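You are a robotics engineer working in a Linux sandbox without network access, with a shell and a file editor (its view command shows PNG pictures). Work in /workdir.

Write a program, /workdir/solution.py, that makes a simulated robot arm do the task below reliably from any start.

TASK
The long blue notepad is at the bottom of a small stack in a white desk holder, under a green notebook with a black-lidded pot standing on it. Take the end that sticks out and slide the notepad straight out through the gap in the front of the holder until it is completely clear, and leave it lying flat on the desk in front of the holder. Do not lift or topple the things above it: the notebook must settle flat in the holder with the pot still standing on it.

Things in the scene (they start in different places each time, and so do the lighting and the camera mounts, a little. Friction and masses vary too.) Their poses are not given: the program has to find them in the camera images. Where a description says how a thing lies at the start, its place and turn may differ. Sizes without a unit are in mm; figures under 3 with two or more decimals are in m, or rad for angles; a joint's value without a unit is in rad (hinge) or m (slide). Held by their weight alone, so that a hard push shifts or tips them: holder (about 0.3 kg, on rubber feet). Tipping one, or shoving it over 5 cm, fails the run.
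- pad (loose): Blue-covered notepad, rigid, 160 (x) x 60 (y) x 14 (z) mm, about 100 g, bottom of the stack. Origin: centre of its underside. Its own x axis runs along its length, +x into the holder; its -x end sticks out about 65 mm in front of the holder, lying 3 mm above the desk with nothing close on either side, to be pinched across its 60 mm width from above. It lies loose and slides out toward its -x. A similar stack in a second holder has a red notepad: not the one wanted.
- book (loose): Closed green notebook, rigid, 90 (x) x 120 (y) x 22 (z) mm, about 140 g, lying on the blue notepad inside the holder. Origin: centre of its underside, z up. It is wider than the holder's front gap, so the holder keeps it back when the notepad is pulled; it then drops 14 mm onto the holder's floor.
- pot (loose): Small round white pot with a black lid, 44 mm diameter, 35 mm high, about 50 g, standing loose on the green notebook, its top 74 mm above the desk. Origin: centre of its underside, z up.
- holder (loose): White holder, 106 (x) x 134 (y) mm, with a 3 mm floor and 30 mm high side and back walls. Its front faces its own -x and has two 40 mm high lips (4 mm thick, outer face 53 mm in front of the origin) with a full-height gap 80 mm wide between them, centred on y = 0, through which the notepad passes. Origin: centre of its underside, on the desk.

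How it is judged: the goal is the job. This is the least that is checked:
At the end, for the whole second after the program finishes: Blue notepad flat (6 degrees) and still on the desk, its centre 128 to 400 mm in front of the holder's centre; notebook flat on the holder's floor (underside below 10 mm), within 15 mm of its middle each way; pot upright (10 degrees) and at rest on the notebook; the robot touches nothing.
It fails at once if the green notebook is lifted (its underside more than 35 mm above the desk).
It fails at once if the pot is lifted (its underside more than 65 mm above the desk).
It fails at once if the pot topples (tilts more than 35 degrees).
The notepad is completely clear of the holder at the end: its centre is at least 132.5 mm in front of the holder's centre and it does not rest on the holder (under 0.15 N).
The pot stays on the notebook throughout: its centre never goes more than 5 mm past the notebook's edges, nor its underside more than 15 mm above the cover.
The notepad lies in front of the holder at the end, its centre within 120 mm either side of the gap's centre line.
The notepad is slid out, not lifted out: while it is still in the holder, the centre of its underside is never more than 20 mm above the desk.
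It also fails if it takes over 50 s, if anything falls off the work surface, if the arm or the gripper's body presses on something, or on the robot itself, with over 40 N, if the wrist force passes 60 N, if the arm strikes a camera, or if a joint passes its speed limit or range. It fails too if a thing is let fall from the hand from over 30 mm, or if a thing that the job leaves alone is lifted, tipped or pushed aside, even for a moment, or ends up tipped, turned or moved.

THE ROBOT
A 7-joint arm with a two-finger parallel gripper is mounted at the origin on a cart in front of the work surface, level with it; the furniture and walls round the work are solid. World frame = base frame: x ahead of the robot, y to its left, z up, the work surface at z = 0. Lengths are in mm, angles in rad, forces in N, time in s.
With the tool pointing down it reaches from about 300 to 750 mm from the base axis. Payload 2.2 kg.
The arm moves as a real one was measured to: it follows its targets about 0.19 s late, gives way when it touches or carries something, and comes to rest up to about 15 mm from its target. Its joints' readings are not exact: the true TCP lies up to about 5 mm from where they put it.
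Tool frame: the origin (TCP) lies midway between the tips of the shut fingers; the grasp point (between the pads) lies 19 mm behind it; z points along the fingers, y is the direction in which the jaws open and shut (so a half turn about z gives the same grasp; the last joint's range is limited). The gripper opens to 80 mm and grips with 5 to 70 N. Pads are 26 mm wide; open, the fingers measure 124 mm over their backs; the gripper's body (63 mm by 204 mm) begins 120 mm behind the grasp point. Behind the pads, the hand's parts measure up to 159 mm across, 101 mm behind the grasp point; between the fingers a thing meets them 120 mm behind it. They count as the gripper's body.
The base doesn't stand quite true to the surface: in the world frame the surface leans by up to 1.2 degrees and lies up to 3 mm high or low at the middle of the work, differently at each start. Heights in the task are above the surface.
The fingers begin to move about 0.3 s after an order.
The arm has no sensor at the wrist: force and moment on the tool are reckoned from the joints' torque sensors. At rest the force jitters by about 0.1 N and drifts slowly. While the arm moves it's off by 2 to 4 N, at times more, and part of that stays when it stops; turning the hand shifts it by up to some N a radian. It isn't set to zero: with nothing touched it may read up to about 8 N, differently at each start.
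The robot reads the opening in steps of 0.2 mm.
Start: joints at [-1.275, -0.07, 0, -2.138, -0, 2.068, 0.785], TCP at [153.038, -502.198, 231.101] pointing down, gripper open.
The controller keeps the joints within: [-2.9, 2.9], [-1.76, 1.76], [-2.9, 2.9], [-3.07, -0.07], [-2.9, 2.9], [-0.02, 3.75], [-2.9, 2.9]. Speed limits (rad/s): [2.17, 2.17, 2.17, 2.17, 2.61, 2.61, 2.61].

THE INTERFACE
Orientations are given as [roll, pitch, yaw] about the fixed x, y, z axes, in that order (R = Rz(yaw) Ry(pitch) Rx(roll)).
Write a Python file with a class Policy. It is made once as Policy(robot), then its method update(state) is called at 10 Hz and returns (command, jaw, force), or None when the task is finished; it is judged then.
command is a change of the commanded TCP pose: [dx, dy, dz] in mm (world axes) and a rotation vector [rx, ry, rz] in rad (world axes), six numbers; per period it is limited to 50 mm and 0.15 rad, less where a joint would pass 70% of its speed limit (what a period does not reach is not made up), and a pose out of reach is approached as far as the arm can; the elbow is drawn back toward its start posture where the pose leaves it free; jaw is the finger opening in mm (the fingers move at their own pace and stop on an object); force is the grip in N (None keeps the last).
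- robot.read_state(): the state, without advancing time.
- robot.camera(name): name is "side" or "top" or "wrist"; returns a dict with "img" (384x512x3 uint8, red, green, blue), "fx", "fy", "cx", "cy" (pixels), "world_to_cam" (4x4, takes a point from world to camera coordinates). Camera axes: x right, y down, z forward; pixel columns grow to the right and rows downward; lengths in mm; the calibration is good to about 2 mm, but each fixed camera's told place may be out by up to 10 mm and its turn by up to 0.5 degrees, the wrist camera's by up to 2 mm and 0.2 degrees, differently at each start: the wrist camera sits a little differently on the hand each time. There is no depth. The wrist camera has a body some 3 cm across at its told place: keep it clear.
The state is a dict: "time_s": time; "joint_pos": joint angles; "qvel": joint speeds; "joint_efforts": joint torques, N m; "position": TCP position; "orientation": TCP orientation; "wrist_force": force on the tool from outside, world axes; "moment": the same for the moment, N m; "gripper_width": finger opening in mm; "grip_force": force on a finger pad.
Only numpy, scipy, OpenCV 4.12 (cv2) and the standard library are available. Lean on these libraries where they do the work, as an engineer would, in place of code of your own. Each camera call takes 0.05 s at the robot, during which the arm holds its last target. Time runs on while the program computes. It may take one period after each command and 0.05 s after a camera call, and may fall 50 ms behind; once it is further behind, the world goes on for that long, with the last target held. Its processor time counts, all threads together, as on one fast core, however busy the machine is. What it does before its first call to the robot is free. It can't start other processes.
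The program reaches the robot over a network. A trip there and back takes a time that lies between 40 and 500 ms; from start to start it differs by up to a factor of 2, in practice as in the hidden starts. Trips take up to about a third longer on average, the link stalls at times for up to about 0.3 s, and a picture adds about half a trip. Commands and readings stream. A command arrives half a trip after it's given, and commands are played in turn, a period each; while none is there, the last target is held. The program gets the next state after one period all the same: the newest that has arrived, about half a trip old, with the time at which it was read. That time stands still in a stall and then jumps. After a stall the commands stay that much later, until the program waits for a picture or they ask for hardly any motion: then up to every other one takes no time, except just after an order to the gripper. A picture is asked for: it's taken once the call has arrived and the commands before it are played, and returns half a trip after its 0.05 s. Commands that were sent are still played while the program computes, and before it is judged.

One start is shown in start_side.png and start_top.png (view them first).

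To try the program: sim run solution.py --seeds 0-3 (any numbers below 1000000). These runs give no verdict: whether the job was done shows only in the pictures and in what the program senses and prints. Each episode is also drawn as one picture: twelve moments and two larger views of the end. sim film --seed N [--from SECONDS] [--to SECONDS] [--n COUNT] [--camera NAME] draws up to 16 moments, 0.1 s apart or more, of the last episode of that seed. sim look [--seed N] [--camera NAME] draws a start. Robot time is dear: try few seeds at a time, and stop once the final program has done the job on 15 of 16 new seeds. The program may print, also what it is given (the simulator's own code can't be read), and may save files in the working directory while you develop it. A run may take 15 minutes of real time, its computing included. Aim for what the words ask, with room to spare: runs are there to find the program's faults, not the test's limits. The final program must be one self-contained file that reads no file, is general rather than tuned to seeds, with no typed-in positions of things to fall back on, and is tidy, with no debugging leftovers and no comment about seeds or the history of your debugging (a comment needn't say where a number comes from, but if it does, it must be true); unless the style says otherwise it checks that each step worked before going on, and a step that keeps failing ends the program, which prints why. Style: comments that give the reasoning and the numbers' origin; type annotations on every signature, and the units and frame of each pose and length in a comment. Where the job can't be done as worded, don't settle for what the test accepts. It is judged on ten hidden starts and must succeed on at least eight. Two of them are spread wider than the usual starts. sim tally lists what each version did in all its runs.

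View /workdir/start_side.png

View /workdir/start_top.png

```bash
cd /workdir; ls -la; sim --help; sim run --help; sim look --help; sim film --help; nproc; python3 -c "import cv2,scipy,numpy;print(cv2.__version__,scipy.__version__,numpy.__version__)"
```

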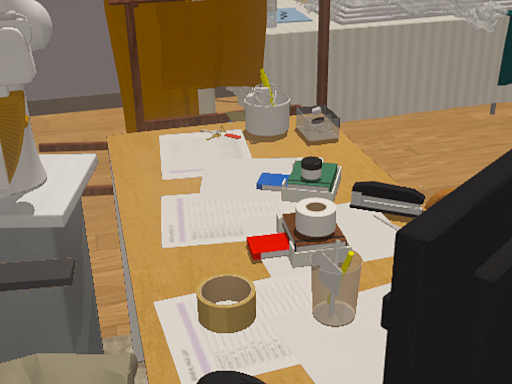

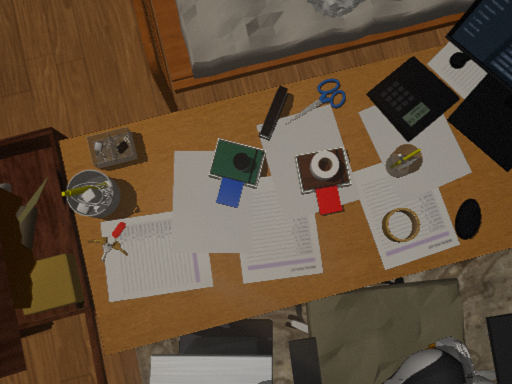

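```text
total 592
drwxr-xr-x  3 agent agent   4096 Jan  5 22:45 .
drwxr-xr-x 23 root  root    4096 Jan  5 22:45 ..
drwxr-xr-x  2 agent agent   4096 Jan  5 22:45 pics
-rw-r--r--  1 agent agent 276634 Jan  1  1970 start_side.png
-rw-r--r--  1 agent agent 314536 Jan  1  1970 start_top.png
usage: sim [-h] {run,look,film,tally} ...

positional arguments:
  {run,look,film,tally}

options:
  -h, --help            show this help message and exit
usage: sim run [-h] [--seeds SEEDS] [--film] program

positional arguments:
  program

options:
  -h, --help     show this help message and exit
  --seeds SEEDS
  --film
usage: sim look [-h] [--seed SEED] [--camera CAMERA]

options:
  -h, --help       show this help message and exit
  --seed SEED
  --camera CAMERA
usage: sim film [-h] [--seed SEED] [--from START] [--to STOP] [--n N]
                [--camera CAMERA]

options:
  -h, --help       show this help message and exit
  --seed SEED
  --from START
  --to STOP
  --n N
  --camera CAMERA
4
4.12.0 1.16.1 2.3.5
```

```bash
cd /workdir; for s in 1 2 3 4 5 6; do sim look --seed $s --camera top; done; sim look --seed 1 --camera wrist; sim look --seed 1 --camera side; ls pics; sim tally
```

```text
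picture: /workdir/pics/look_1.png
picture: /workdir/pics/look_2.png
picture: /workdir/pics/look_3.png
picture: /workdir/pics/look_4.png
picture: /workdir/pics/look_5.png
picture: /workdir/pics/look_6.png
picture: /workdir/pics/look_7.png
picture: /workdir/pics/look_8.png
look_1.png
look_2.png
look_3.png
look_4.png
look_5.png
look_6.png
look_7.png
look_8.png
no runs yet
```

```bash
cd /workdir; python3 -c "
import cv2,numpy as np
I=[cv2.imread(f'pics/look_{i}.png') for i in range(1,9)]
print([i.shape for i in I])
I=[cv2.resize(i,(512,384)) for i in I]+[np.zeros((384,512,3),np.uint8)]
cv2.imwrite('m.png',np.vstack([np.hstack(I[k:k+3]) for k in (0,3,6)]))"
```

View /workdir/m.png

```text
[(384, 512, 3), (384, 512, 3), (384, 512, 3), (384, 512, 3), (384, 512, 3), (384, 512, 3), (384, 512, 3), (384, 512, 3)]
```

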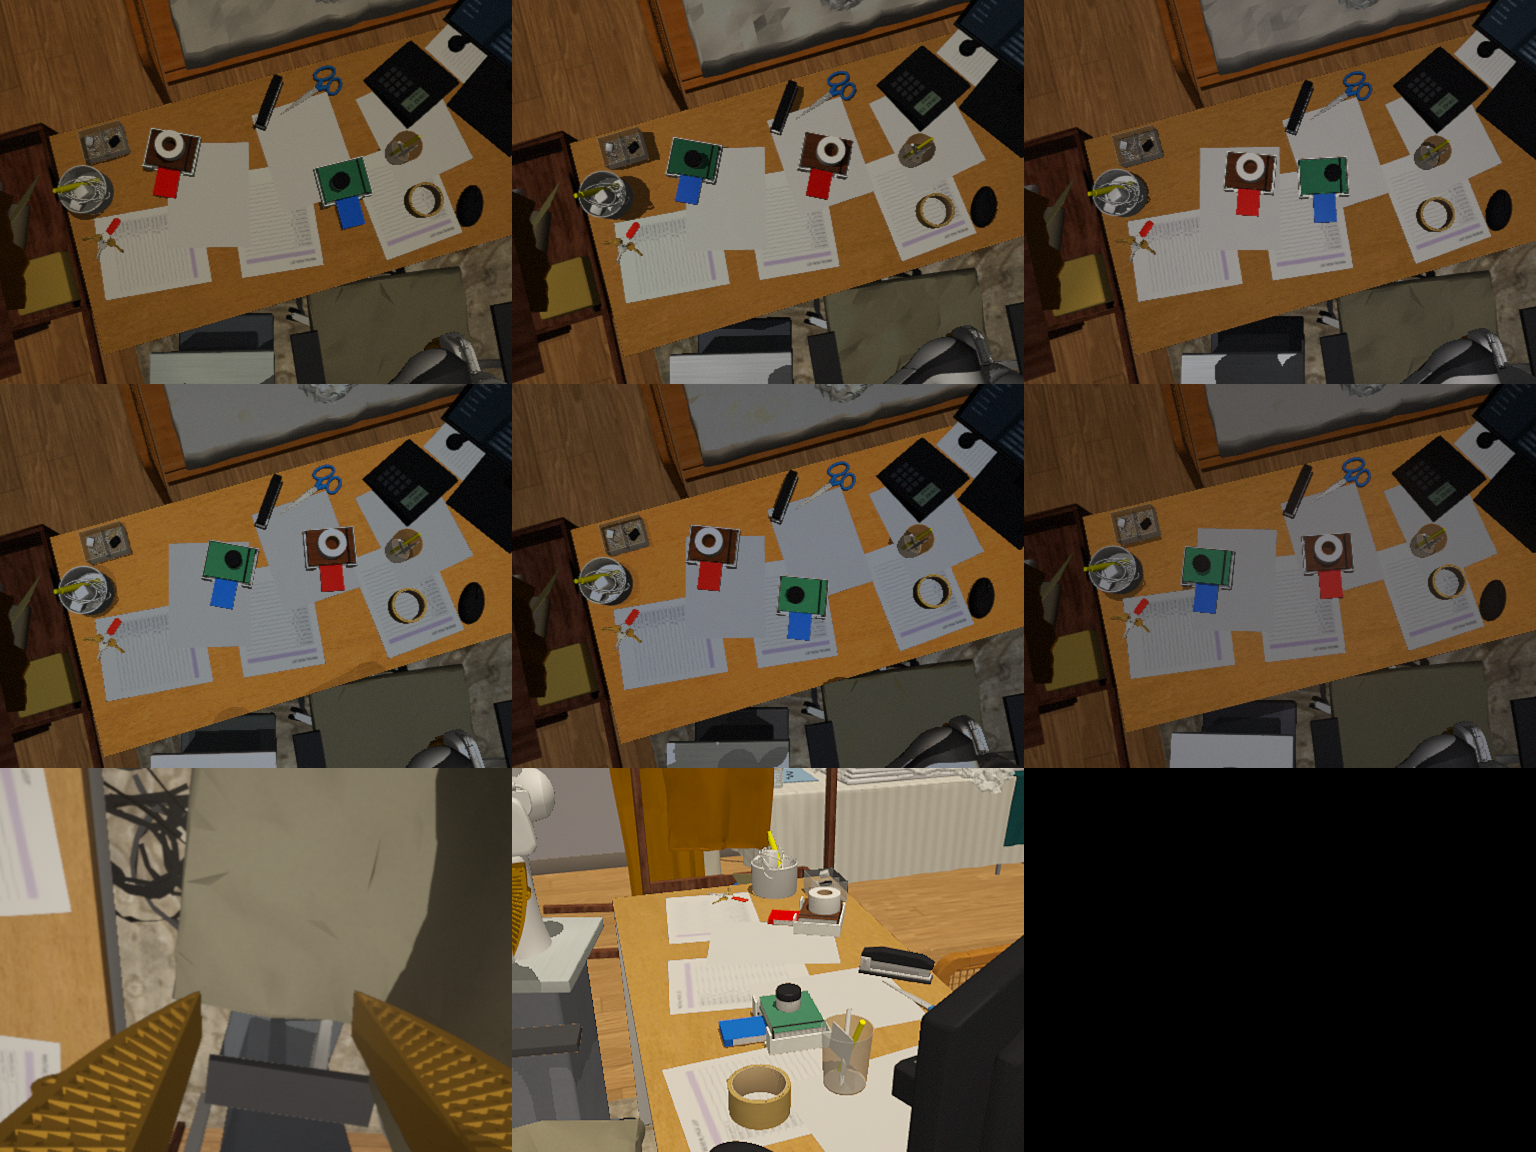

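```bash
cd /workdir; mkdir -p data; cat > probe.py <<'E'
import numpy as np, pickle, time, os
class Policy:
    def __init__(s, robot): s.r=robot; s.n=0
    def update(s, st):
        np.set_printoptions(precision=4,suppress=True)
        print(st)
        d={}
        for c in ("top","side","wrist"):
            d[c]=s.r.camera(c); print(c,{k:v for k,v in d[c].items() if k!='img'}, np.linalg.inv(d[c]['world_to_cam']), s.r.read_state()['time_s'])
        d['state']=st
        pickle.dump(d,open('data/probe0.pkl','wb'))
        return None
E
sim run probe.py --seeds 0; ls data pics
```

```text
seed 0: ran (2.71 s)
  peaks (forces smoothed over 0.04 s; joint_speed as a share of its limit): {'wrist_N': 0.04, 'joint_speed': 0.0}
  printed:
    {'time_s': 0.0, 'joint_pos': array([-1.275 , -0.0701,  0.0001, -2.1376, -0.    ,  2.0679,  0.785 ]), 'qvel': array([-0.0019, -0.0006, -0.0015,  0.0004,  0.0011,  0.0031, -0.0001]), 'joint_efforts': array([ -1.5246, -28.8139,  -1.5808,  24.3973,   0.2115,   2.976 ,
             0.0538]), 'position': array([ 153.1551, -502.3944,  231.3088]), 'orientation': array([ 3.1416, -0.0005, -1.2749]), 'wrist_force': array([ 2.1355,  1.7302, -2.7466]), 'moment': array([ 0.2903, -0.225 ,  0.0834]), 'grip_force': 0.0, 'gripper_width': 80.562}
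    top {'fx': 514.7022668511719, 'fy': 514.7022668511719, 'cx': 260.33796196401977, 'cy': 196.47082496068595, 'world_to_cam': array([[  -0.0002,   -1.    ,   -0.0094, -108.684 ],
           [  -0.9914,    0.0014,   -0.1308,  576.9537],
           [   0.1308,    0.0093,   -0.9914, 1300.773 ],
           [   0.    ,    0.    ,    0.    ,    1.    ]])} [[  -0.0002   -0.9914    0.1308  401.8404]
     [  -1.        0.0014    0.0093 -121.5987]
     [  -0.0094   -0.1308   -0.9914 1363.9781]
     [   0.        0.        0.        1.    ]] 0.3417
    side {'fx': 660.1744361925059, 'fy': 660.1744361925059, 'cx': 257.7483223287978, 'cy': 184.96258162523318, 'world_to_cam': array([[   0.9992,   -0.032 ,   -0.0248, -554.1625],
           [  -0.0357,   -0.4066,   -0.9129,   21.0905],
           [   0.0192,    0.913 ,   -0.4074, 1443.8929],
           [   0.    ,    0.    ,    0.    ,    1.    ]])} [[    0.9992    -0.0357     0.0192   526.7923]
     [   -0.032     -0.4066     0.913  -1327.4928]
     [   -0.0248    -0.9129    -0.4074   593.8184]
     [    0.         0.         0.         1.    ]] 0.7917
    wrist {'fx': 374.054798798299, 'fy': 374.054798798299, 'cx': 257.86257178837815, 'cy': 192.3799095556537, 'world_to_cam': array([[ -0.9563,  -0.2922,  -0.0011,  12.6523],
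           [ -0.282 ,   0.9219,   0.2658, 472.3631],
           [ -0.0767,   0.2545,  -0.964 , 562.8344],
           [  0.    ,   0.    ,   0.    ,   1.    ]])} [[  -0.9563   -0.282    -0.0767  188.468 ]
     [  -0.2922    0.9219    0.2545 -574.9788]
     [  -0.0011    0.2658   -0.964   417.0716]
     [   0.        0.        0.        1.    ]] 1.2667
1 run
data:
probe0.pkl

pics:
look_1.png
look_2.png
look_3.png
look_4.png
look_5.png
look_6.png
look_7.png
look_8.png
```

```bash
cd /workdir; ls . data; python3 -c "
import cv2,numpy as np,pickle
d=pickle.load(open('data/probe0.pkl','rb'))
I=[d['top']['img'][:,:,::-1]]+[cv2.imread(f'pics/look_{i}.png') for i in range(1,7)]
out=[]
c=d['top'];T=np.linalg.inv(c['world_to_cam'])
def bp(u,v,z):
    r=T[:3,:3]@[(u-c['cx'])/c['fx'],(v-c['cy'])/c['fy'],1];return (T[:3,3]+r*(z-T[2,3])/r[2]).round()
for im in I:
    h=cv2.cvtColor(np.ascontiguousarray(im),cv2.COLOR_BGR2HSV)
    m=cv2.inRange(h,(100,130,50),(125,255,255))
    n,l,s,ce=cv2.connectedComponentsWithStats(cv2.morphologyEx(m,cv2.MORPH_OPEN,np.ones((5,5))))
    k=1+s[1:,4].argmax();u,v=ce[k].astype(int)
    g=cv2.inRange(h,(55,80,25),(92,255,255));g=cv2.morphologyEx(g,cv2.MORPH_OPEN,np.ones((5,5)))
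    print(s[1:,4],np.median(h[l==k],0),np.median(h[g>0],0),bp(u,v,17))
    out.append(cv2.resize(im[v-65:v+25,u-45:u+45],None,fx=4,fy=4,interpolation=cv2.INTER_NEAREST))
out.append(out[0]*0)
cv2.imwrite('m.png',np.vstack([np.hstack(out[:4]),np.hstack(out[4:])]))
for n,p in dict(tape=(400,225,30),cup=(404,160,80),keys=(112,240,0),e1=(105,352,0),e2=(510,255,0),mon=(450,35,300),pens=(92,193,80)).items():print(n,bp(*p))
"
```

View /workdir/m.png

```text
.:
data
m.png
pics
probe.py
start_side.png
start_top.png

data:
probe0.pkl
[576] [109. 223. 137.] [ 73. 154.  68.] [541.  50.  17.]
[669] [109. 224. 129.] [ 71. 151.  70.] [ 541. -342.   17.]
[ 30 596] [110. 208. 143.] [ 73. 155.  63.] [600. 114.  17.]
[629] [109. 198. 146.] [ 75. 152.  79.] [ 551. -213.   17.]
[641] [108. 220. 162.] [ 73. 150.  96.] [546. -11.  17.]
[598] [109. 212. 159.] [ 73. 154.  98.] [ 462. -179.   17.]
[639] [110. 198. 133.] [ 75. 135.  82.] [536. 100.  17.]
tape [ 503. -471.   30.]
cup [ 664. -474.   80.]
keys [466. 284.   0.]
e1 [178. 292.   0.]
e2 [ 426. -763.    0.]
mon [ 895. -523.  300.]
pens [581. 316.  80.]
```

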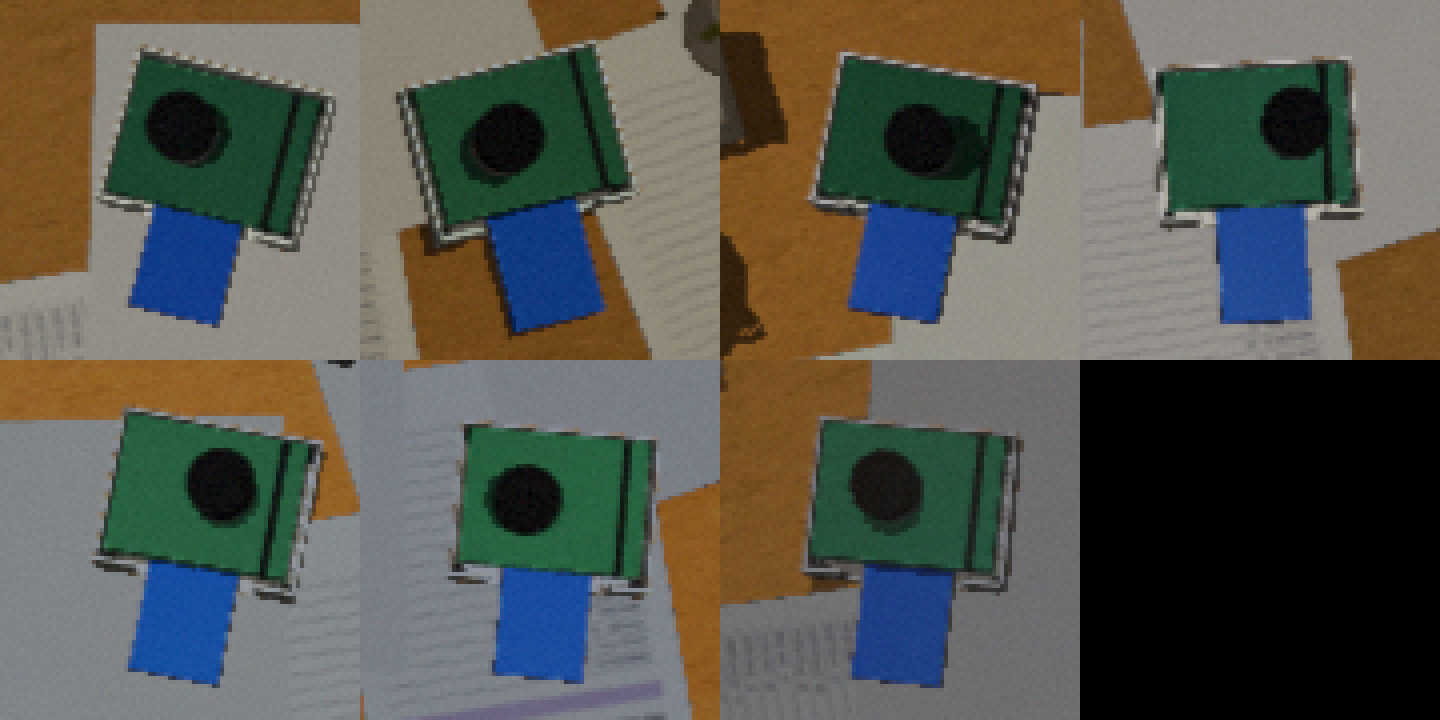

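```bash
cd /workdir; cat > probe.py <<'E'
import numpy as np, pickle, time, cv2
from scipy.spatial.transform import Rotation as R
def bp(c,px,z):
    T=np.linalg.inv(c['world_to_cam']);px=np.asarray(px,float)
    r=np.c_[(px[:,0]-c['cx'])/c['fx'],(px[:,1]-c['cy'])/c['fy'],np.ones(len(px))]@T[:3,:3].T
    return (T[:3,3]+r*((z-T[2,3])/r[:,2:]))[:,:2]
def find(c):
    h=cv2.cvtColor(c['img'],cv2.COLOR_RGB2HSV)
    o=[]
    for lo,hi,z in (((100,130,50),(125,255,255),17),((55,80,25),(92,255,255),39)):
        m=cv2.morphologyEx(cv2.inRange(h,lo,hi),cv2.MORPH_OPEN,np.ones((5,5)))
        n,l,s,ce=cv2.connectedComponentsWithStats(m);k=1+s[1:,4].argmax()
        o.append(cv2.minAreaRect(bp(c,np.argwhere(l==k)[:,::-1],z).astype(np.float32)))
    print(o)
    d=np.subtract(o[1][0],o[0][0]);a=np.arctan2(d[1],d[0]);b=np.radians(o[0][2])
    yaw=a+(b-a+np.pi/4)%(np.pi/2)-np.pi/4
    return np.array(o[0][0]),yaw
class Policy:
    def __init__(s, robot): s.r=robot; s.g=s.run(); s.log=[]; s.pics=[]; s.jaw=80; s.f=30;s.cmd=None;s.ph=''
    def cam(s,n):
        c=s.r.camera(n); s.pics.append((n,c,s.r.read_state())); return c
    def move(s,p,yaw,T):
        n=int(T*10);p0=s.cmd.copy();y0=s.yaw
        for i in range(1,n+1):
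            u=i/n;u=u*u*(3-2*u);q=p0+(p-p0)*u;y=y0+(yaw-y0)*u
            d=np.r_[q-s.cmd,0,0,y-s.yaw];s.cmd=q;s.yaw=y;yield d
    def wait(s,T):
        for i in range(int(T*10)): yield np.zeros(6)
    def fix(s,p,yaw):
        e=p-s.st['position'];er=(R.from_euler('xyz',[np.pi,0,yaw])*R.from_euler('xyz',s.st['orientation']).inv()).as_rotvec()
        print(s.st['time_s'],'err',e.round(1),np.degrees(er).round(2))
        for i in range(3):
            s.cmd=s.cmd+e/3; yield np.r_[e,er]/3
        yield from s.wait(1.2)
    def run(s):
        s.cmd=s.st['position'].copy();s.yaw=s.st['orientation'][2]
        c,yaw=find(s.cam('top'));ax=np.array([np.cos(yaw),np.sin(yaw)])
        p=np.r_[c-12*ax,200]
        yield from s.move(p,yaw,3); p=np.r_[p[:2],120.]
        yield from s.move(p,yaw,1);yield from s.wait(1.5)
        s.cam('wrist')
        for i in range(2): yield from s.fix(p,yaw)
        c,yaw=find(s.cam('wrist'));ax=np.array([np.cos(yaw),np.sin(yaw)])
        q=np.r_[c-12*ax,45]
        yield from s.move(s.cmd+q-p,yaw,1.5);yield from s.wait(1.2)
        for i in range(3): yield from s.fix(q,yaw)
        find(s.cam('wrist'))
        yield from s.move(s.cmd-[0,0,28],yaw,1.5);yield from s.wait(1)
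        f0=s.st['wrist_force'][2]
        for i in range(50):
            if s.st['wrist_force'][2]-f0>8:break
            s.cmd[2]-=.8;yield np.array([0,0,-.8,0,0,0])
        yield from s.wait(1);s.cam('wrist')
        yield from s.move(s.cmd+[0,0,10],yaw,1.5);yield from s.wait(1)
        s.jaw=0;yield from s.wait(2);s.cam('wrist');s.cam('side')
        yield from s.move(s.cmd-np.r_[ax,0]*130,yaw,5);yield from s.wait(1.5);s.cam('wrist');s.cam('side')
        s.jaw=80;yield from s.wait(1.5)
        yield from s.move(s.cmd+[0,0,150],yaw,2);yield from s.wait(1);s.cam('wrist');s.cam('top')
    def update(s, st):
        s.st=st
        d=next(s.g,None)
        s.log.append((st,s.cmd.copy(),s.yaw))
        if d is None:
            pickle.dump((s.log,s.pics),open('data/probe1.pkl','wb'));return None
        return d,s.jaw,s.f
E
sim run probe.py --seeds 1; python3 -c "
import pickle,numpy as np,cv2
np.set_printoptions(precision=1,suppress=True,linewidth=200)
L,P=pickle.load(open('data/probe1.pkl','rb'))
for i,(s,c,y) in enumerate(L):
    o=s['orientation']
    if i%2==0:print(i,'%.2f'%s['time_s'],c,s['position']-c,np.degrees([o[0]%(2*np.pi)-np.pi,o[1],o[2]-y]),s['wrist_force'],'%.1f %.1f'%(s['gripper_width'],s['grip_force']))
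I=[p[1]['img'][:,:,::-1] for p in P][1:10]
cv2.imwrite('m.png',np.vstack([np.hstack(I[k:k+3]) for k in (0,3,6)]))"
```

View /workdir/m.png

```text
seed 1: ran (44.12 s)
  peaks (forces smoothed over 0.04 s; joint_speed as a share of its limit): {'wrist_N': 9.23, 'joint_speed': 0.16}
  printed:
    [((496.88885498046875, -352.8992614746094), (76.30997467041016, 60.281795501708984), 12.872511863708496), ((577.738037109375, -335.6520080566406), (89.73652648925781, 120.78472900390625), 12.958656311035156)]
    5.775 err [-0.6 -3.1  0.6] [-0.76 -0.34  0.84]
    7.6667 err [-1.5  2.   0.3] [ 0.13 -0.13 -0.06]
    [((501.562255859375, -369.38909912109375), (76.10719299316406, 59.57720947265625), 14.439593315124512), ((578.106201171875, -342.4354248046875), (80.59916687011719, 103.1432876586914), 13.142844200134277)]
    12.2583 err [ 6.9 -3.5 -1.2] [ 0.52 -0.25 -0.29]
    13.75 err [ 0.4  1.8 -0.3] [ 0.76  0.07 -0.28]
    15.2583 err [-1.6  1.3  0.5] [0.41 0.35 0.01]
    [((501.1077880859375, -368.439697265625), (76.19046783447266, 59.95751953125), 14.75676441192627), ((572.387939453125, -342.6374816894531), (67.73149871826172, 102.67793273925781), 14.442726135253906)]
seed 1 drawn, picture: /workdir/pics/film_2_1.png
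1 run
0 0.00 [ 154.2 -501.9  231.2] [-1.1 -0.5  0.1] [ 0.  -0.  -0.3] [-0.4 -3.3 -0.8] 80.6 0.0
2 0.47 [ 162.4 -498.3  230.4] [-9.3 -4.1  0.9] [-0.  -0.  -2.4] [-0.5 -3.2 -0.8] 80.6 0.0
4 0.68 [ 177.7 -491.5  229. ] [-24.5 -10.8   2.3] [-0.  -0.  -6.4] [-0.5 -3.  -0.7] 80.6 0.0
6 0.88 [ 198.9 -482.2  227. ] [-41.7 -19.    4.3] [ -0.   -0.  -11.2] [-2.1 -1.7 -1.1] 80.0 0.0
8 1.07 [ 224.8 -470.7  224.5] [-55.8 -25.9   6.1] [ -0.1   0.1 -15.3] [-0.5 -2.5 -0.9] 80.0 0.0
10 1.27 [ 254.3 -457.7  221.8] [-67.8 -30.9   7.1] [ -0.1   0.3 -18.6] [ 0.1 -1.9 -0.8] 80.0 0.0
12 1.48 [ 286.1 -443.6  218.8] [-76.6 -33.6   8.1] [ -0.2   0.5 -20.9] [ 1.  -1.9  0.3] 80.0 0.0
14 1.68 [ 319.1 -429.   215.7] [-82.8 -34.3   9.7] [ -0.2   0.7 -22.4] [ 1.2 -1.4 -1.3] 80.0 0.0
16 1.88 [ 352.2 -414.4  212.5] [-86.  -34.2  10.4] [ -0.2   0.7 -23.1] [ 1.6 -0.4 -0.1] 80.0 0.0
18 2.08 [ 384.  -400.3  209.5] [-87.  -31.7   8.6] [ -0.2   0.6 -23. ] [ 1.5 -1.1 -2. ] 80.0 0.0
20 2.27 [ 413.5 -387.3  206.8] [-85.4 -27.4   6.9] [ -0.1   0.6 -22.1] [ 0.9  0.9 -0.3] 80.0 0.0
22 2.48 [ 439.4 -375.8  204.3] [-79.3 -23.4   6.9] [  0.1   0.4 -20.5] [ 1.2  2.3 -2. ] 80.0 0.0
24 2.67 [ 460.6 -366.4  202.3] [-69.5 -18.2   6.3] [  0.4   0.1 -18.1] [ 1.8  2.7 -1.7] 80.0 0.0
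26 2.88 [ 475.9 -359.7  200.9] [-56.  -11.9   5.1] [  0.7  -0.2 -14.8] [ 1.7  3.6 -0.5] 80.0 0.0
28 3.08 [ 484.1 -356.1  200.1] [-39.8  -5.5   3.2] [  0.7  -0.5 -10.7] [-0.1  3.9  0. ] 80.0 0.0
30 3.27 [ 485.2 -355.6  197.8] [-21.3   1.3   3.3] [ 0.6 -0.6 -6.1] [ 1.2  4.1 -0.5] 80.0 0.0
32 3.48 [ 485.2 -355.6  182.7] [-7.5  6.1 16.6] [ 0.5 -0.8 -2.8] [2.  5.5 0.6] 80.0 0.0
34 3.67 [ 485.2 -355.6  160. ] [-0.7  8.2 38. ] [ 0.5 -0.9 -1.3] [ 1.   4.9 -1.6] 80.0 0.0
36 3.87 [ 485.2 -355.6  137.3] [-1.6  8.2 56.1] [ 0.8 -0.6 -1.1] [ 0.4  6.  -0.5] 80.0 0.0
38 4.08 [ 485.2 -355.6  122.2] [ 0.3  6.1 56. ] [ 1.  -0.5 -1.1] [ 1.3  7.2 -1. ] 80.0 0.0
40 4.28 [ 485.2 -355.6  120. ] [ 1.5  5.3 33.5] [ 1.1 -0.5 -1. ] [1.6 5.3 0.7] 80.0 0.0
42 4.47 [ 485.2 -355.6  120. ] [ 1.5  5.4 11.3] [ 1.3 -0.4 -1. ] [ 0.7  2.8 -0.6] 80.0 0.0
44 4.67 [ 485.2 -355.6  120. ] [1.5 5.4 0.6] [ 1.3 -0.3 -1. ] [0.7 4.9 0.3] 80.0 0.0
46 4.88 [ 485.2 -355.6  120. ] [ 1.7  4.8 -0.1] [ 1.2 -0.2 -1. ] [1.5 5.3 1.4] 80.0 0.0
48 5.08 [ 485.2 -355.6  120. ] [ 1.5  4.4 -0.2] [ 1.1 -0.1 -1. ] [1.2 4.9 1. ] 80.0 0.0
50 5.27 [ 485.2 -355.6  120. ] [ 1.3  4.  -0.4] [ 1.  -0.  -0.9] [1.6 6.4 1.8] 80.0 0.0
52 5.47 [ 485.2 -355.6  120. ] [ 1.   3.6 -0.5] [ 0.9  0.1 -0.9] [1.3 5.6 2. ] 80.0 0.0
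54 5.67 [ 485.2 -355.6  120. ] [ 0.8  3.3 -0.6] [ 0.9  0.1 -0.9] [0.7 5.6 1.8] 80.0 0.0
56 6.27 [ 484.8 -357.6  120.4] [ 0.7  4.6 -1.2] [ 0.7  0.3 -0.8] [-0.4  5.7  1.3] 80.0 0.0
58 6.47 [ 484.5 -358.7  120.6] [ 0.9  5.6 -1.4] [ 0.7  0.3 -0.8] [-0.3  5.8  1.2] 80.0 0.0
60 6.67 [ 484.5 -358.7  120.6] [ 1.6  4.3 -1.1] [ 0.5  0.2 -0.5] [1.1 6.8 1.4] 80.0 0.0
62 6.87 [ 484.5 -358.7  120.6] [ 2.5  2.1 -0.7] [ 0.1 -0.  -0.1] [ 1.9  7.3 -0.3] 80.0 0.0
64 7.07 [ 484.5 -358.7  120.6] [ 2.4  1.6 -0.9] [ 0.  0. -0.] [ 3.   6.4 -0.1] 80.0 0.0
66 7.27 [ 484.5 -358.7  120.6] [ 2.4  1.5 -0.9] [-0.   0.1  0. ] [ 2.4  6.2 -0. ] 80.0 0.0
68 7.47 [ 484.5 -358.7  120.6] [ 2.3  1.3 -0.9] [-0.1  0.1  0. ] [1.6 6.  0.1] 80.0 0.0
70 7.67 [ 484.  -358.   120.7] [ 2.6  0.5 -1.1] [-0.1  0.2  0.1] [2.  6.  0.2] 80.0 0.0
72 7.87 [ 483.1 -356.7  121. ] [ 3.5 -1.  -1.3] [-0.1  0.2  0.1] [2.3 6.  0.6] 80.0 0.0
74 8.07 [ 483.1 -356.7  121. ] [ 3.4 -1.2 -1.4] [-0.2  0.2  0.1] [2.5 5.7 1.1] 80.0 0.0
76 8.27 [ 483.1 -356.7  121. ] [ 3.  -1.  -2.1] [-0.2  0.3  0.1] [1.8 5.8 0.9] 80.0 0.0
78 8.47 [ 483.1 -356.7  121. ] [ 2.6 -0.8 -2.8] [-0.2  0.3  0.1] [1.6 5.1 1.1] 80.0 0.0
80 8.67 [ 483.1 -356.7  121. ] [ 2.5 -0.9 -2.8] [-0.2  0.3  0.1] [1.3 5.2 1.3] 80.0 0.0
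82 8.87 [ 483.1 -356.7  121. ] [ 2.4 -1.1 -2.8] [-0.2  0.4  0.2] [1.1 5.4 1.6] 80.0 0.0
84 9.07 [ 483.1 -356.7  121. ] [ 2.3 -1.2 -2.8] [-0.3  0.4  0.2] [1.2 5.4 1.1] 80.0 0.0
86 9.66 [ 483.3 -357.5  117.3] [ 2.  -0.6  0.8] [-0.3  0.4  0.1] [1.2 5.3 1.6] 80.0 0.0
88 9.86 [ 483.9 -359.6  107.8] [ 1.3  1.6 10.3] [-0.3  0.4 -0.1] [1.2 5.4 1.4] 80.0 0.0
90 10.06 [ 484.7 -362.6   94.6] [ 0.3  4.3 23.1] [-0.4  0.4 -0.3] [1.6 5.3 1.4] 80.0 0.0
92 10.26 [ 485.7 -365.9   79.7] [-1.9  7.4 34.8] [-0.5  0.4 -0.5] [2.5 4.5 0.5] 80.0 0.0
94 10.46 [ 486.6 -369.1   65.4] [-3.6  9.4 40.8] [-0.5  0.3 -0.6] [3.1 6.  1.5] 80.0 0.0
96 10.65 [ 487.3 -371.8   53.8] [-3.9  9.6 38.9] [-0.5  0.3 -0.5] [ 1.6  5.5 -0.1] 80.0 0.0
98 10.86 [ 487.7 -373.3   46.9] [-4.   8.5 29.1] [-0.5  0.3 -0.3] [3.3 7.  0.9] 80.0 0.0
100 11.06 [ 487.8 -373.5   46. ] [-4.2  6.8 15.9] [-0.5  0.3 -0.1] [ 2.4  6.6 -0.3] 80.0 0.0
102 11.26 [ 487.8 -373.5   46. ] [-4.4  5.5  5.5] [-0.4  0.4  0.1] [ 1.4  3.7 -0.7] 80.0 0.0
104 11.46 [ 487.8 -373.5   46. ] [-4.7  5.   0.5] [-0.4  0.4  0.3] [2.3 4.3 0.7] 80.0 0.0
106 11.66 [ 487.8 -373.5   46. ] [-4.6  4.9  0.2] [-0.4  0.4  0.3] [3.  4.  0.4] 80.0 0.0
108 11.86 [ 487.8 -373.5   46. ] [-4.6  4.8  0.2] [-0.4  0.4  0.3] [ 2.7  3.7 -0. ] 80.0 0.0
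110 12.06 [ 487.8 -373.5   46. ] [-4.7  4.7  0.2] [-0.4  0.4  0.3] [2.8 3.5 0.2] 80.0 0.0
112 12.26 [ 490.1 -374.7   45.6] [-7.1  5.8  0.6] [-0.4  0.4  0.3] [2.8 3.6 0.1] 80.0 0.0
114 12.46 [ 494.7 -377.    44.8] [-11.8   8.    1.4] [-0.4  0.4  0.3] [2.5 3.4 0.5] 80.0 0.0
116 12.66 [ 494.7 -377.    44.8] [-11.7   7.9   1.4] [-0.5  0.4  0.3] [1.9 4.2 1. ] 80.0 0.0
118 12.86 [ 494.7 -377.    44.8] [-9.   5.8  2.1] [-0.6  0.2  0.3] [ 1.   5.7 -0.3] 80.0 0.0
120 13.06 [ 494.7 -377.    44.8] [-6.   3.5  1.3] [-0.7  0.1  0.3] [ 1.4  4.7 -0. ] 80.0 0.0
122 13.26 [ 494.7 -377.    44.8] [-5.4  3.   0.5] [-0.7  0.1  0.3] [0.7 5.  0.2] 80.0 0.0
124 13.46 [ 494.7 -377.    44.8] [-5.2  2.9  0.5] [-0.7  0.1  0.3] [1.2 5.2 0.8] 80.0 0.0
126 13.65 [ 494.7 -377.    44.8] [-5.2  2.8  0.5] [-0.7  0.1  0.3] [1.3 5.2 0.6] 80.0 0.0
128 13.86 [ 495.  -375.8   44.6] [-5.5  1.6  0.8] [-0.7  0.1  0.3] [1.3 5.6 0.2] 80.0 0.0
130 14.05 [ 495.1 -375.2   44.5] [-5.7  1.   0.9] [-0.8  0.1  0.3] [1.3 5.6 0.2] 80.0 0.0
132 14.26 [ 495.1 -375.2   44.5] [-5.2  1.3  0.8] [-0.7  0.   0.2] [1.5 5.6 0.5] 80.0 0.0
134 14.46 [ 495.1 -375.2   44.5] [-4.1  1.6  0.4] [-0.5 -0.2  0. ] [-0.5  5.4 -1.2] 80.0 0.0
136 14.66 [ 495.1 -375.2   44.5] [-3.7  1.6  0.1] [-0.5 -0.2 -0. ] [-0.1  6.  -1.1] 80.0 0.0
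138 14.86 [ 495.1 -375.2   44.5] [-3.6  1.5  0.1] [-0.5 -0.2 -0. ] [ 0.2  6.1 -0.8] 80.0 0.0
140 15.06 [ 495.1 -375.2   44.5] [-3.6  1.5  0.1] [-0.5 -0.2 -0. ] [ 0.1  6.  -0.9] 80.0 0.0
142 15.26 [ 494.6 -374.8   44.6] [-3.1  1.1 -0.1] [-0.5 -0.2 -0. ] [ 0.1  5.9 -0.9] 80.0 0.0
144 15.46 [ 493.5 -373.9   44.9] [-2.   0.2 -0.4] [-0.5 -0.2 -0. ] [ 0.1  5.8 -0.7] 80.0 0.0
146 15.66 [ 493.5 -373.9   44.9] [-2.   0.3 -0.4] [-0.5 -0.2 -0. ] [-0.1  5.7 -0.9] 80.0 0.0
148 15.86 [ 493.5 -373.9   44.9] [-2.   0.5 -0.4] [-0.4 -0.3 -0. ] [-1.1  5.9 -1.1] 80.0 0.0
150 16.06 [ 493.5 -373.9   44.9] [-2.2  0.7 -0.3] [-0.3 -0.2  0. ] [-1.4  5.3 -0.9] 80.0 0.0
152 16.26 [ 493.5 -373.9   44.9] [-2.2  0.8 -0.3] [-0.3 -0.2  0. ] [-1.5  5.2 -0.7] 80.0 0.0
154 16.46 [ 493.5 -373.9   44.9] [-2.2  0.8 -0.3] [-0.3 -0.2  0. ] [-1.5  5.1 -0.8] 80.0 0.0
156 16.66 [ 493.5 -373.9   44.9] [-2.2  0.8 -0.3] [-0.3 -0.2  0. ] [-1.5  5.3 -0.7] 80.0 0.0
158 17.24 [ 493.5 -373.9   43.5] [-2.1  0.8  1.1] [-0.3 -0.2  0. ] [-1.6  5.3 -0.7] 80.0 0.0
160 17.44 [ 493.5 -373.9   40. ] [-2.1  0.8  4.6] [-0.3 -0.2  0. ] [-1.7  5.2 -0.6] 80.0 0.0
162 17.64 [ 493.5 -373.9   35.1] [-2.2  0.9  9.3] [-0.3 -0.2  0. ] [-1.6  5.5 -0.7] 80.0 0.0
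164 17.84 [ 493.5 -373.9   29.5] [-2.9  1.4 12.9] [-0.2 -0.1  0. ] [0.6 7.  1. ] 80.0 0.0
166 18.04 [ 493.5 -373.9   24.2] [-4.2  2.5 14.4] [0.1 0.1 0. ] [ 0.3  5.6 -0.2] 80.0 0.0
168 18.24 [ 493.5 -373.9   19.8] [-5.7  3.6 13.9] [0.5 0.3 0. ] [2.1 2.8 1.2] 80.0 0.0
170 18.44 [ 493.5 -373.9   17.3] [-6.8  4.5 11.4] [0.8 0.6 0. ] [-0.4  4.2  0.7] 80.0 0.0
172 18.64 [ 493.5 -373.9   16.9] [-6.9  4.7  6.8] [0.8 0.6 0. ] [2.1 4.4 0.6] 80.0 0.0
174 18.84 [ 493.5 -373.9   16.9] [-6.8  4.7  2.9] [0.8 0.6 0. ] [ 2.1  3.6 -0.2] 80.0 0.0
176 19.04 [ 493.5 -373.9   16.9] [-6.7  4.6  1.2] [0.9 0.6 0. ] [ 2.4  2.3 -0. ] 80.0 0.0
178 19.24 [ 493.5 -373.9   16.9] [-6.4  4.4  1.3] [0.8 0.6 0. ] [2.1 2.4 0.6] 80.0 0.0
180 19.44 [ 493.5 -373.9   16.9] [-6.3  4.3  1.4] [0.8 0.6 0. ] [ 2.7  2.5 -0.2] 80.0 0.0
182 19.63 [ 493.5 -373.9   16.1] [-6.3  4.3  2.2] [0.8 0.6 0. ] [ 2.6  2.3 -0.2] 80.0 0.0
184 19.84 [ 493.5 -373.9   14.5] [-6.3  4.3  3.8] [0.8 0.6 0. ] [ 2.6  2.2 -0.1] 80.0 0.0
186 20.04 [ 493.5 -373.9   12.9] [-6.3  4.3  5.3] [0.8 0.6 0. ] [ 2.4  2.1 -0. ] 80.0 0.0
188 20.24 [ 493.5 -373.9   11.3] [-6.3  4.4  6. ] [0.8 0.6 0. ] [ 1.5  2.4 -0.5] 80.0 0.0
190 20.44 [ 493.5 -373.9    9.7] [-6.4  4.4  5.9] [0.8 0.6 0. ] [ 2.6  3.7 -1.4] 80.0 0.0
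192 20.63 [ 493.5 -373.9    8.1] [-6.4  4.5  5.8] [0.9 0.6 0. ] [2.6 2.1 0.2] 80.0 0.0
194 20.83 [ 493.5 -373.9    6.5] [-6.4  4.5  5.9] [0.9 0.6 0. ] [1.3 1.9 1.1] 80.0 0.0
196 21.04 [ 493.5 -373.9    4.9] [-6.4  4.5  5.9] [0.9 0.6 0. ] [1.3 2.8 0.6] 80.0 0.0
198 21.24 [ 493.5 -373.9    3.3] [-6.4  4.6  5.9] [0.9 0.6 0. ] [2.9 2.9 0. ] 80.0 0.0
200 21.44 [ 493.5 -373.9    1.7] [-6.4  4.6  5.9] [0.9 0.6 0. ] [1.8 3.7 0.4] 80.0 0.0
202 21.64 [ 493.5 -373.9    0.1] [-6.4  4.6  5.9] [0.9 0.6 0. ] [1.9 4.4 1.1] 80.0 0.0
204 21.83 [ 493.5 -373.9   -1.5] [-6.4  4.7  6. ] [0.9 0.6 0. ] [2.3 5.6 1.5] 80.0 0.0
206 22.04 [ 493.5 -373.9   -3.1] [-6.4  4.7  5.9] [0.9 0.6 0.1] [1.3 4.6 0. ] 80.0 0.1
208 22.24 [ 493.5 -373.9   -4.7] [-6.3  4.6  7.3] [0.9 0.6 0. ] [1.2 5.1 1.6] 80.0 0.7
210 22.44 [ 493.5 -373.9   -6.3] [-6.3  4.6  8.7] [0.9 0.6 0. ] [0.9 5.3 2.6] 80.0 1.1
212 22.63 [ 493.5 -373.9   -7.9] [-6.2  4.5 10.2] [0.8 0.6 0. ] [0.3 5.8 3.6] 80.0 1.5
214 22.83 [ 493.5 -373.9   -9.5] [-6.2  4.5 11.7] [0.8 0.5 0. ] [0.5 6.  4.6] 80.0 2.0
216 23.04 [ 493.5 -373.9  -11.1] [-6.2  4.5 13.2] [0.8 0.5 0. ] [-0.3  6.9  6. ] 80.0 2.4
218 23.24 [ 493.5 -373.9  -12.7] [-6.1  4.5 14.6] [0.8 0.5 0. ] [-0.1  7.1  6.9] 80.0 2.9
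220 23.44 [ 493.5 -373.9  -14.3] [-6.1  4.4 16.1] [0.8 0.5 0. ] [-0.3  7.3  7.7] 80.0 3.3
222 23.64 [ 493.5 -373.9  -14.3] [-6.1  4.4 16. ] [0.8 0.5 0. ] [-0.6  7.8  8.8] 80.0 3.8
224 23.84 [ 493.5 -373.9  -14.3] [-6.1  4.4 15.9] [0.8 0.5 0. ] [-0.5  7.7  9.7] 80.0 4.2
226 24.04 [ 493.5 -373.9  -14.3] [-6.1  4.4 15.9] [0.8 0.5 0. ] [-0.6  7.9  9.6] 80.0 4.3
228 24.23 [ 493.5 -373.9  -14.3] [-6.1  4.4 15.9] [0.8 0.5 0. ] [-0.7  7.9  9.6] 80.0 4.3
230 24.44 [ 493.5 -373.9  -14.3] [-6.1  4.4 15.9] [0.8 0.5 0. ] [-0.7  7.9  9.5] 80.0 4.3
232 25.03 [ 493.5 -373.9  -13.8] [-6.1  4.4 15.4] [0.8 0.5 0. ] [-0.6  7.9  9.5] 80.0 4.3
234 25.23 [ 493.5 -373.9  -12.5] [-6.1  4.4 14.2] [0.8 0.5 0. ] [-0.7  8.   9.5] 80.0 4.3
236 25.43 [ 493.5 -373.9  -10.8] [-6.1  4.4 12.4] [0.8 0.5 0. ] [-0.5  8.   9.7] 80.0 4.3
238 25.63 [ 493.5 -373.9   -8.8] [-6.1  4.4 10.4] [0.8 0.5 0. ] [-0.6  8.   9.7] 80.0 4.3
240 25.83 [ 493.5 -373.9   -6.9] [-6.1  4.4  8.5] [0.8 0.5 0. ] [-0.6  8.1  9.6] 80.0 4.2
242 26.03 [ 493.5 -373.9   -5.3] [-6.   4.3  7. ] [0.8 0.5 0. ] [-0.7  8.   9.2] 80.0 4.1
244 26.23 [ 493.5 -373.9   -4.4] [-5.9  4.3  6.2] [0.8 0.5 0. ] [-0.8  8.   8.1] 80.0 3.8
246 26.43 [ 493.5 -373.9   -4.3] [-5.8  4.2  6.1] [0.8 0.5 0. ] [-0.6  7.5  7.3] 80.0 3.5
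248 26.63 [ 493.5 -373.9   -4.3] [-5.8  4.2  6.2] [0.8 0.5 0. ] [-0.7  7.6  6.6] 80.0 3.3
250 26.83 [ 493.5 -373.9   -4.3] [-5.8  4.2  6.2] [0.8 0.5 0. ] [-0.4  7.5  6.4] 80.0 3.1
252 27.03 [ 493.5 -373.9   -4.3] [-5.8  4.2  6.2] [0.8 0.5 0. ] [-0.4  7.5  6.4] 80.0 3.1
254 27.23 [ 493.5 -373.9   -4.3] [-5.8  4.2  6.2] [0.8 0.5 0. ] [-0.2  7.2  6.3] 80.0 3.1
256 27.43 [ 493.5 -373.9   -4.3] [-5.8  4.2  6.2] [0.8 0.5 0. ] [-0.4  7.3  6.3] 80.0 3.1
258 27.63 [ 493.5 -373.9   -4.3] [-5.8  4.2  6.2] [0.8 0.5 0. ] [-0.4  7.4  6.4] 80.0 3.1
260 27.83 [ 493.5 -373.9   -4.3] [-5.8  4.2  6.2] [0.8 0.5 0. ] [-0.3  7.4  6.3] 80.0 3.1
262 28.02 [ 493.5 -373.9   -4.3] [-5.6  3.6  6.4] [0.7 0.5 0. ] [1.9 3.8 3.3] 77.3 1.6
264 28.23 [ 493.5 -373.9   -4.3] [-4.6  0.9  6.2] [ 0.4  0.3 -0. ] [ 3.7  4.1 -0.2] 57.8 23.4
266 28.43 [ 493.5 -373.9   -4.3] [-4.6  0.8  6.2] [ 0.4  0.3 -0. ] [2.9 4.3 0.8] 57.8 30.6
268 28.63 [ 493.5 -373.9   -4.3] [-4.6  0.8  6.2] [ 0.4  0.3 -0. ] [3.  4.3 0.9] 57.8 30.6
270 28.83 [ 493.5 -373.9   -4.3] [-4.6  0.8  6.2] [ 0.4  0.3 -0. ] [3.  4.3 0.8] 57.8 30.6
272 29.03 [ 493.5 -373.9   -4.3] [-4.6  0.8  6.2] [ 0.4  0.3 -0. ] [3.1 4.4 1.1] 57.8 30.6
274 29.23 [ 493.5 -373.9   -4.3] [-4.6  0.8  6.2] [ 0.4  0.3 -0. ] [3.2 4.3 0.8] 57.8 30.6
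276 29.43 [ 493.4 -373.9   -4.3] [-4.4  0.9  6.2] [ 0.4  0.3 -0. ] [3.  4.4 0.9] 57.8 30.6
278 30.38 [ 492.2 -374.2   -4.3] [-3.3  1.2  6.2] [ 0.4  0.3 -0. ] [3.1 4.4 0.9] 57.8 30.6
280 30.59 [ 490.  -374.8   -4.3] [-1.   1.7  6.2] [ 0.4  0.3 -0. ] [3.1 4.5 0.7] 57.8 30.6
282 30.79 [ 486.8 -375.6   -4.3] [2.1 2.5 6.2] [0.4 0.3 0. ] [3.5 4.7 0.8] 57.8 30.7
284 30.99 [ 482.8 -376.7   -4.3] [6.1 3.5 6.2] [0.4 0.3 0. ] [4.4 4.8 0.5] 57.8 30.8
286 31.19 [ 477.9 -377.9   -4.3] [10.8  4.6  6.2] [0.4 0.3 0.1] [4.2 5.9 0.6] 57.8 31.1
288 31.39 [ 472.4 -379.3   -4.3] [16.   5.6  6.2] [0.5 0.2 0.2] [4.3 5.7 1. ] 57.8 31.4
290 31.59 [ 466.4 -380.9   -4.3] [21.2  6.   6.2] [0.5 0.1 0.3] [2.4 6.4 3.4] 57.8 31.9
292 31.79 [ 459.8 -382.6   -4.3] [26.4  5.6  5.9] [ 0.5 -0.   0.4] [2.1 8.9 4.7] 57.6 33.2
294 31.98 [ 452.8 -384.4   -4.3] [31.2  5.2  5.8] [ 0.4 -0.2  0.4] [4.3 9.7 5.6] 57.8 33.0
296 32.19 [ 445.6 -386.3   -4.3] [34.4  4.4  5.8] [ 0.3 -0.4  0.4] [4.2 7.3 4.3] 57.8 33.0
298 32.39 [ 438.1 -388.2   -4.3] [36.2  3.5  5.9] [ 0.2 -0.5  0.4] [5.6 8.1 4.7] 57.8 33.0
300 32.59 [ 430.6 -390.1   -4.3] [37.4  2.9  5.9] [ 0.1 -0.6  0.4] [4.4 6.  4.3] 57.8 33.0
302 32.79 [ 423.1 -392.1   -4.3] [38.2  2.4  6. ] [ 0.1 -0.6  0.3] [5.5 7.2 4.5] 57.8 33.1
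304 32.99 [ 415.6 -394.    -4.3] [38.4  2.   6.1] [ 0.1 -0.6  0.3] [5.8 5.9 6. ] 57.8 33.2
306 33.19 [ 408.4 -395.8   -4.3] [38.3  1.7  6.2] [ 0.  -0.6  0.3] [5.4 6.4 6.5] 57.8 33.3
308 33.39 [ 401.4 -397.6   -4.3] [37.6  1.5  6.3] [ 0.1 -0.6  0.4] [6.8 4.1 5.1] 57.8 33.5
310 33.58 [ 394.8 -399.3   -4.3] [36.2  1.2  6.5] [ 0.1 -0.6  0.4] [4.  6.5 5.2] 57.8 33.2
312 33.79 [ 388.8 -400.9   -4.3] [35.   1.1  6.6] [ 0.1 -0.6  0.5] [6.1 6.7 5.6] 57.8 33.3
314 33.99 [ 383.2 -402.3   -4.3] [33.9  0.9  6.7] [ 0.1 -0.6  0.5] [7.6 5.1 5.3] 57.8 33.4
316 34.19 [ 378.4 -403.6   -4.3] [32.4  0.7  6.8] [ 0.1 -0.6  0.6] [6.1 7.2 5.6] 57.8 33.5
318 34.39 [ 374.4 -404.6   -4.3] [30.7  0.3  6.9] [ 0.2 -0.6  0.6] [4.9 6.3 6.9] 57.8 33.5
320 34.59 [ 371.2 -405.4   -4.3] [28.  -0.5  6.9] [ 0.2 -0.5  0.5] [5.2 6.5 7.2] 57.8 33.8
322 34.79 [ 369.  -406.    -4.3] [25.5 -1.6  7. ] [ 0.1 -0.5  0.4] [6.7 5.9 4.9] 57.8 33.7
324 34.99 [ 367.8 -406.3   -4.3] [23.1 -2.4  7.1] [ 0.1 -0.5  0.4] [6.4 5.9 6.6] 57.8 33.7
326 35.19 [ 367.6 -406.3   -4.3] [20.4 -3.2  7.1] [ 0.1 -0.5  0.4] [5.8 7.5 7.2] 57.8 33.6
328 35.39 [ 367.6 -406.3   -4.3] [18.5 -3.7  7.1] [ 0.1 -0.5  0.4] [4.9 6.2 5.4] 57.8 33.6
330 35.59 [ 367.6 -406.3   -4.3] [17.6 -3.9  7.2] [ 0.1 -0.5  0.4] [4.8 5.9 5.4] 57.8 33.5
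332 35.79 [ 367.6 -406.3   -4.3] [17.6 -3.9  7.2] [ 0.1 -0.5  0.4] [4.7 6.1 5.8] 57.8 33.6
334 35.99 [ 367.6 -406.3   -4.3] [17.6 -3.9  7.2] [ 0.1 -0.5  0.4] [4.8 6.2 5.9] 57.8 33.6
336 36.19 [ 367.6 -406.3   -4.3] [17.6 -3.9  7.2] [ 0.1 -0.5  0.4] [4.7 6.3 5.9] 57.8 33.6
338 36.39 [ 367.6 -406.3   -4.3] [17.6 -3.9  7.2] [ 0.1 -0.5  0.4] [4.8 6.2 5.9] 57.8 33.6
340 36.59 [ 367.6 -406.3   -4.3] [17.6 -3.9  7.2] [ 0.1 -0.5  0.4] [4.9 6.3 5.5] 57.8 33.6
342 37.56 [ 367.6 -406.3   -4.3] [17.6 -4.   7.2] [ 0.1 -0.5  0.4] [5.3 6.1 5.8] 57.8 33.6
344 37.75 [ 367.6 -406.3   -4.3] [17.6 -4.   7.2] [ 0.1 -0.5  0.4] [5.3 6.  5.6] 57.8 33.6
346 37.96 [ 367.6 -406.3   -4.3] [17.6 -4.   7.2] [ 0.1 -0.5  0.4] [5.3 6.2 5.8] 57.8 33.6
348 38.16 [ 367.6 -406.3   -4.3] [14.6 -3.4  7.2] [ 0.2 -0.5  0.2] [3.6 7.9 7.5] 71.7 4.0
350 38.36 [ 367.6 -406.3   -4.3] [12.7 -2.4  7.3] [ 0.3 -0.4  0.3] [7.1 6.1 5.7] 79.9 3.5
352 38.56 [ 367.6 -406.3   -4.3] [12.7 -2.4  7.3] [ 0.3 -0.4  0.3] [6.8 6.2 5.8] 80.0 3.7
354 38.75 [ 367.6 -406.3   -4.3] [12.7 -2.4  7.3] [ 0.3 -0.4  0.3] [7.  6.  5.9] 80.0 3.7
356 38.95 [ 367.6 -406.3   -3.2] [12.7 -2.4  6.2] [ 0.3 -0.4  0.3] [6.9 6.  5.9] 80.0 3.7
358 39.16 [ 367.6 -406.3    4.8] [12.7 -2.4 -1.8] [ 0.3 -0.4  0.3] [6.9 6.2 6. ] 80.0 3.7
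360 39.36 [ 367.6 -406.3   19.1] [ 12.7  -2.4 -16.1] [ 0.3 -0.4  0.3] [6.9 6.  5.4] 80.0 3.4
362 39.56 [ 367.6 -406.3   38. ] [ 12.6  -2.5 -34.4] [ 0.2 -0.5  0.3] [5.3 4.7 2.1] 80.0 1.5
364 39.76 [ 367.6 -406.3   59.5] [  9.7  -4.4 -54.1] [ 0.2 -0.5 -0.1] [ 2.8  5.2 -2.9] 80.0 0.0
366 39.95 [ 367.6 -406.3   81.9] [  7.7  -5.5 -65.6] [ 0.4 -0.4 -0.2] [ 1.8  3.6 -1.7] 80.0 0.0
368 40.16 [ 367.6 -406.3  103.4] [  8.   -5.7 -66.2] [ 0.3 -0.5 -0.2] [1.2 4.9 0.4] 80.0 0.0
370 40.36 [ 367.6 -406.3  122.3] [  7.4  -4.9 -69.7] [ 0.3 -0.5 -0.2] [-0.   5.8 -2.1] 80.0 0.0
372 40.56 [ 367.6 -406.3  136.6] [  6.   -3.2 -64.4] [ 0.4 -0.4 -0.2] [ 2.5  3.8 -1. ] 80.0 0.0
374 40.76 [ 367.6 -406.3  144.6] [  5.   -1.8 -49.9] [ 0.3 -0.5 -0.1] [ 1.5  5.6 -2.4] 80.0 0.0
376 40.96 [ 367.6 -406.3  145.7] [  4.6  -1.2 -31.1] [ 0.3 -0.5 -0.1] [ 3.   3.8 -0.9] 80.0 0.0
378 41.16 [ 367.6 -406.3  145.7] [  4.5  -0.9 -16.4] [ 0.3 -0.5 -0.1] [ 2.1  4.1 -1.6] 80.0 0.0
380 41.36 [ 367.6 -406.3  145.7] [ 4.3 -0.7 -8.2] [ 0.2 -0.6 -0.1] [ 0.8  5.3 -0.8] 80.0 0.0
382 41.55 [ 367.6 -406.3  145.7] [ 4.2 -0.5 -6.6] [ 0.2 -0.6 -0.1] [-0.6  5.9 -0.2] 80.0 0.0
384 41.76 [ 367.6 -406.3  145.7] [ 4.1 -0.4 -6.7] [ 0.3 -0.5 -0.1] [-0.7  5.3  0.1] 80.0 0.0
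386 41.96 [ 367.6 -406.3  145.7] [ 4.1 -0.4 -6.7] [ 0.3 -0.5 -0.1] [-0.6  5.3  0.1] 80.0 0.0
```

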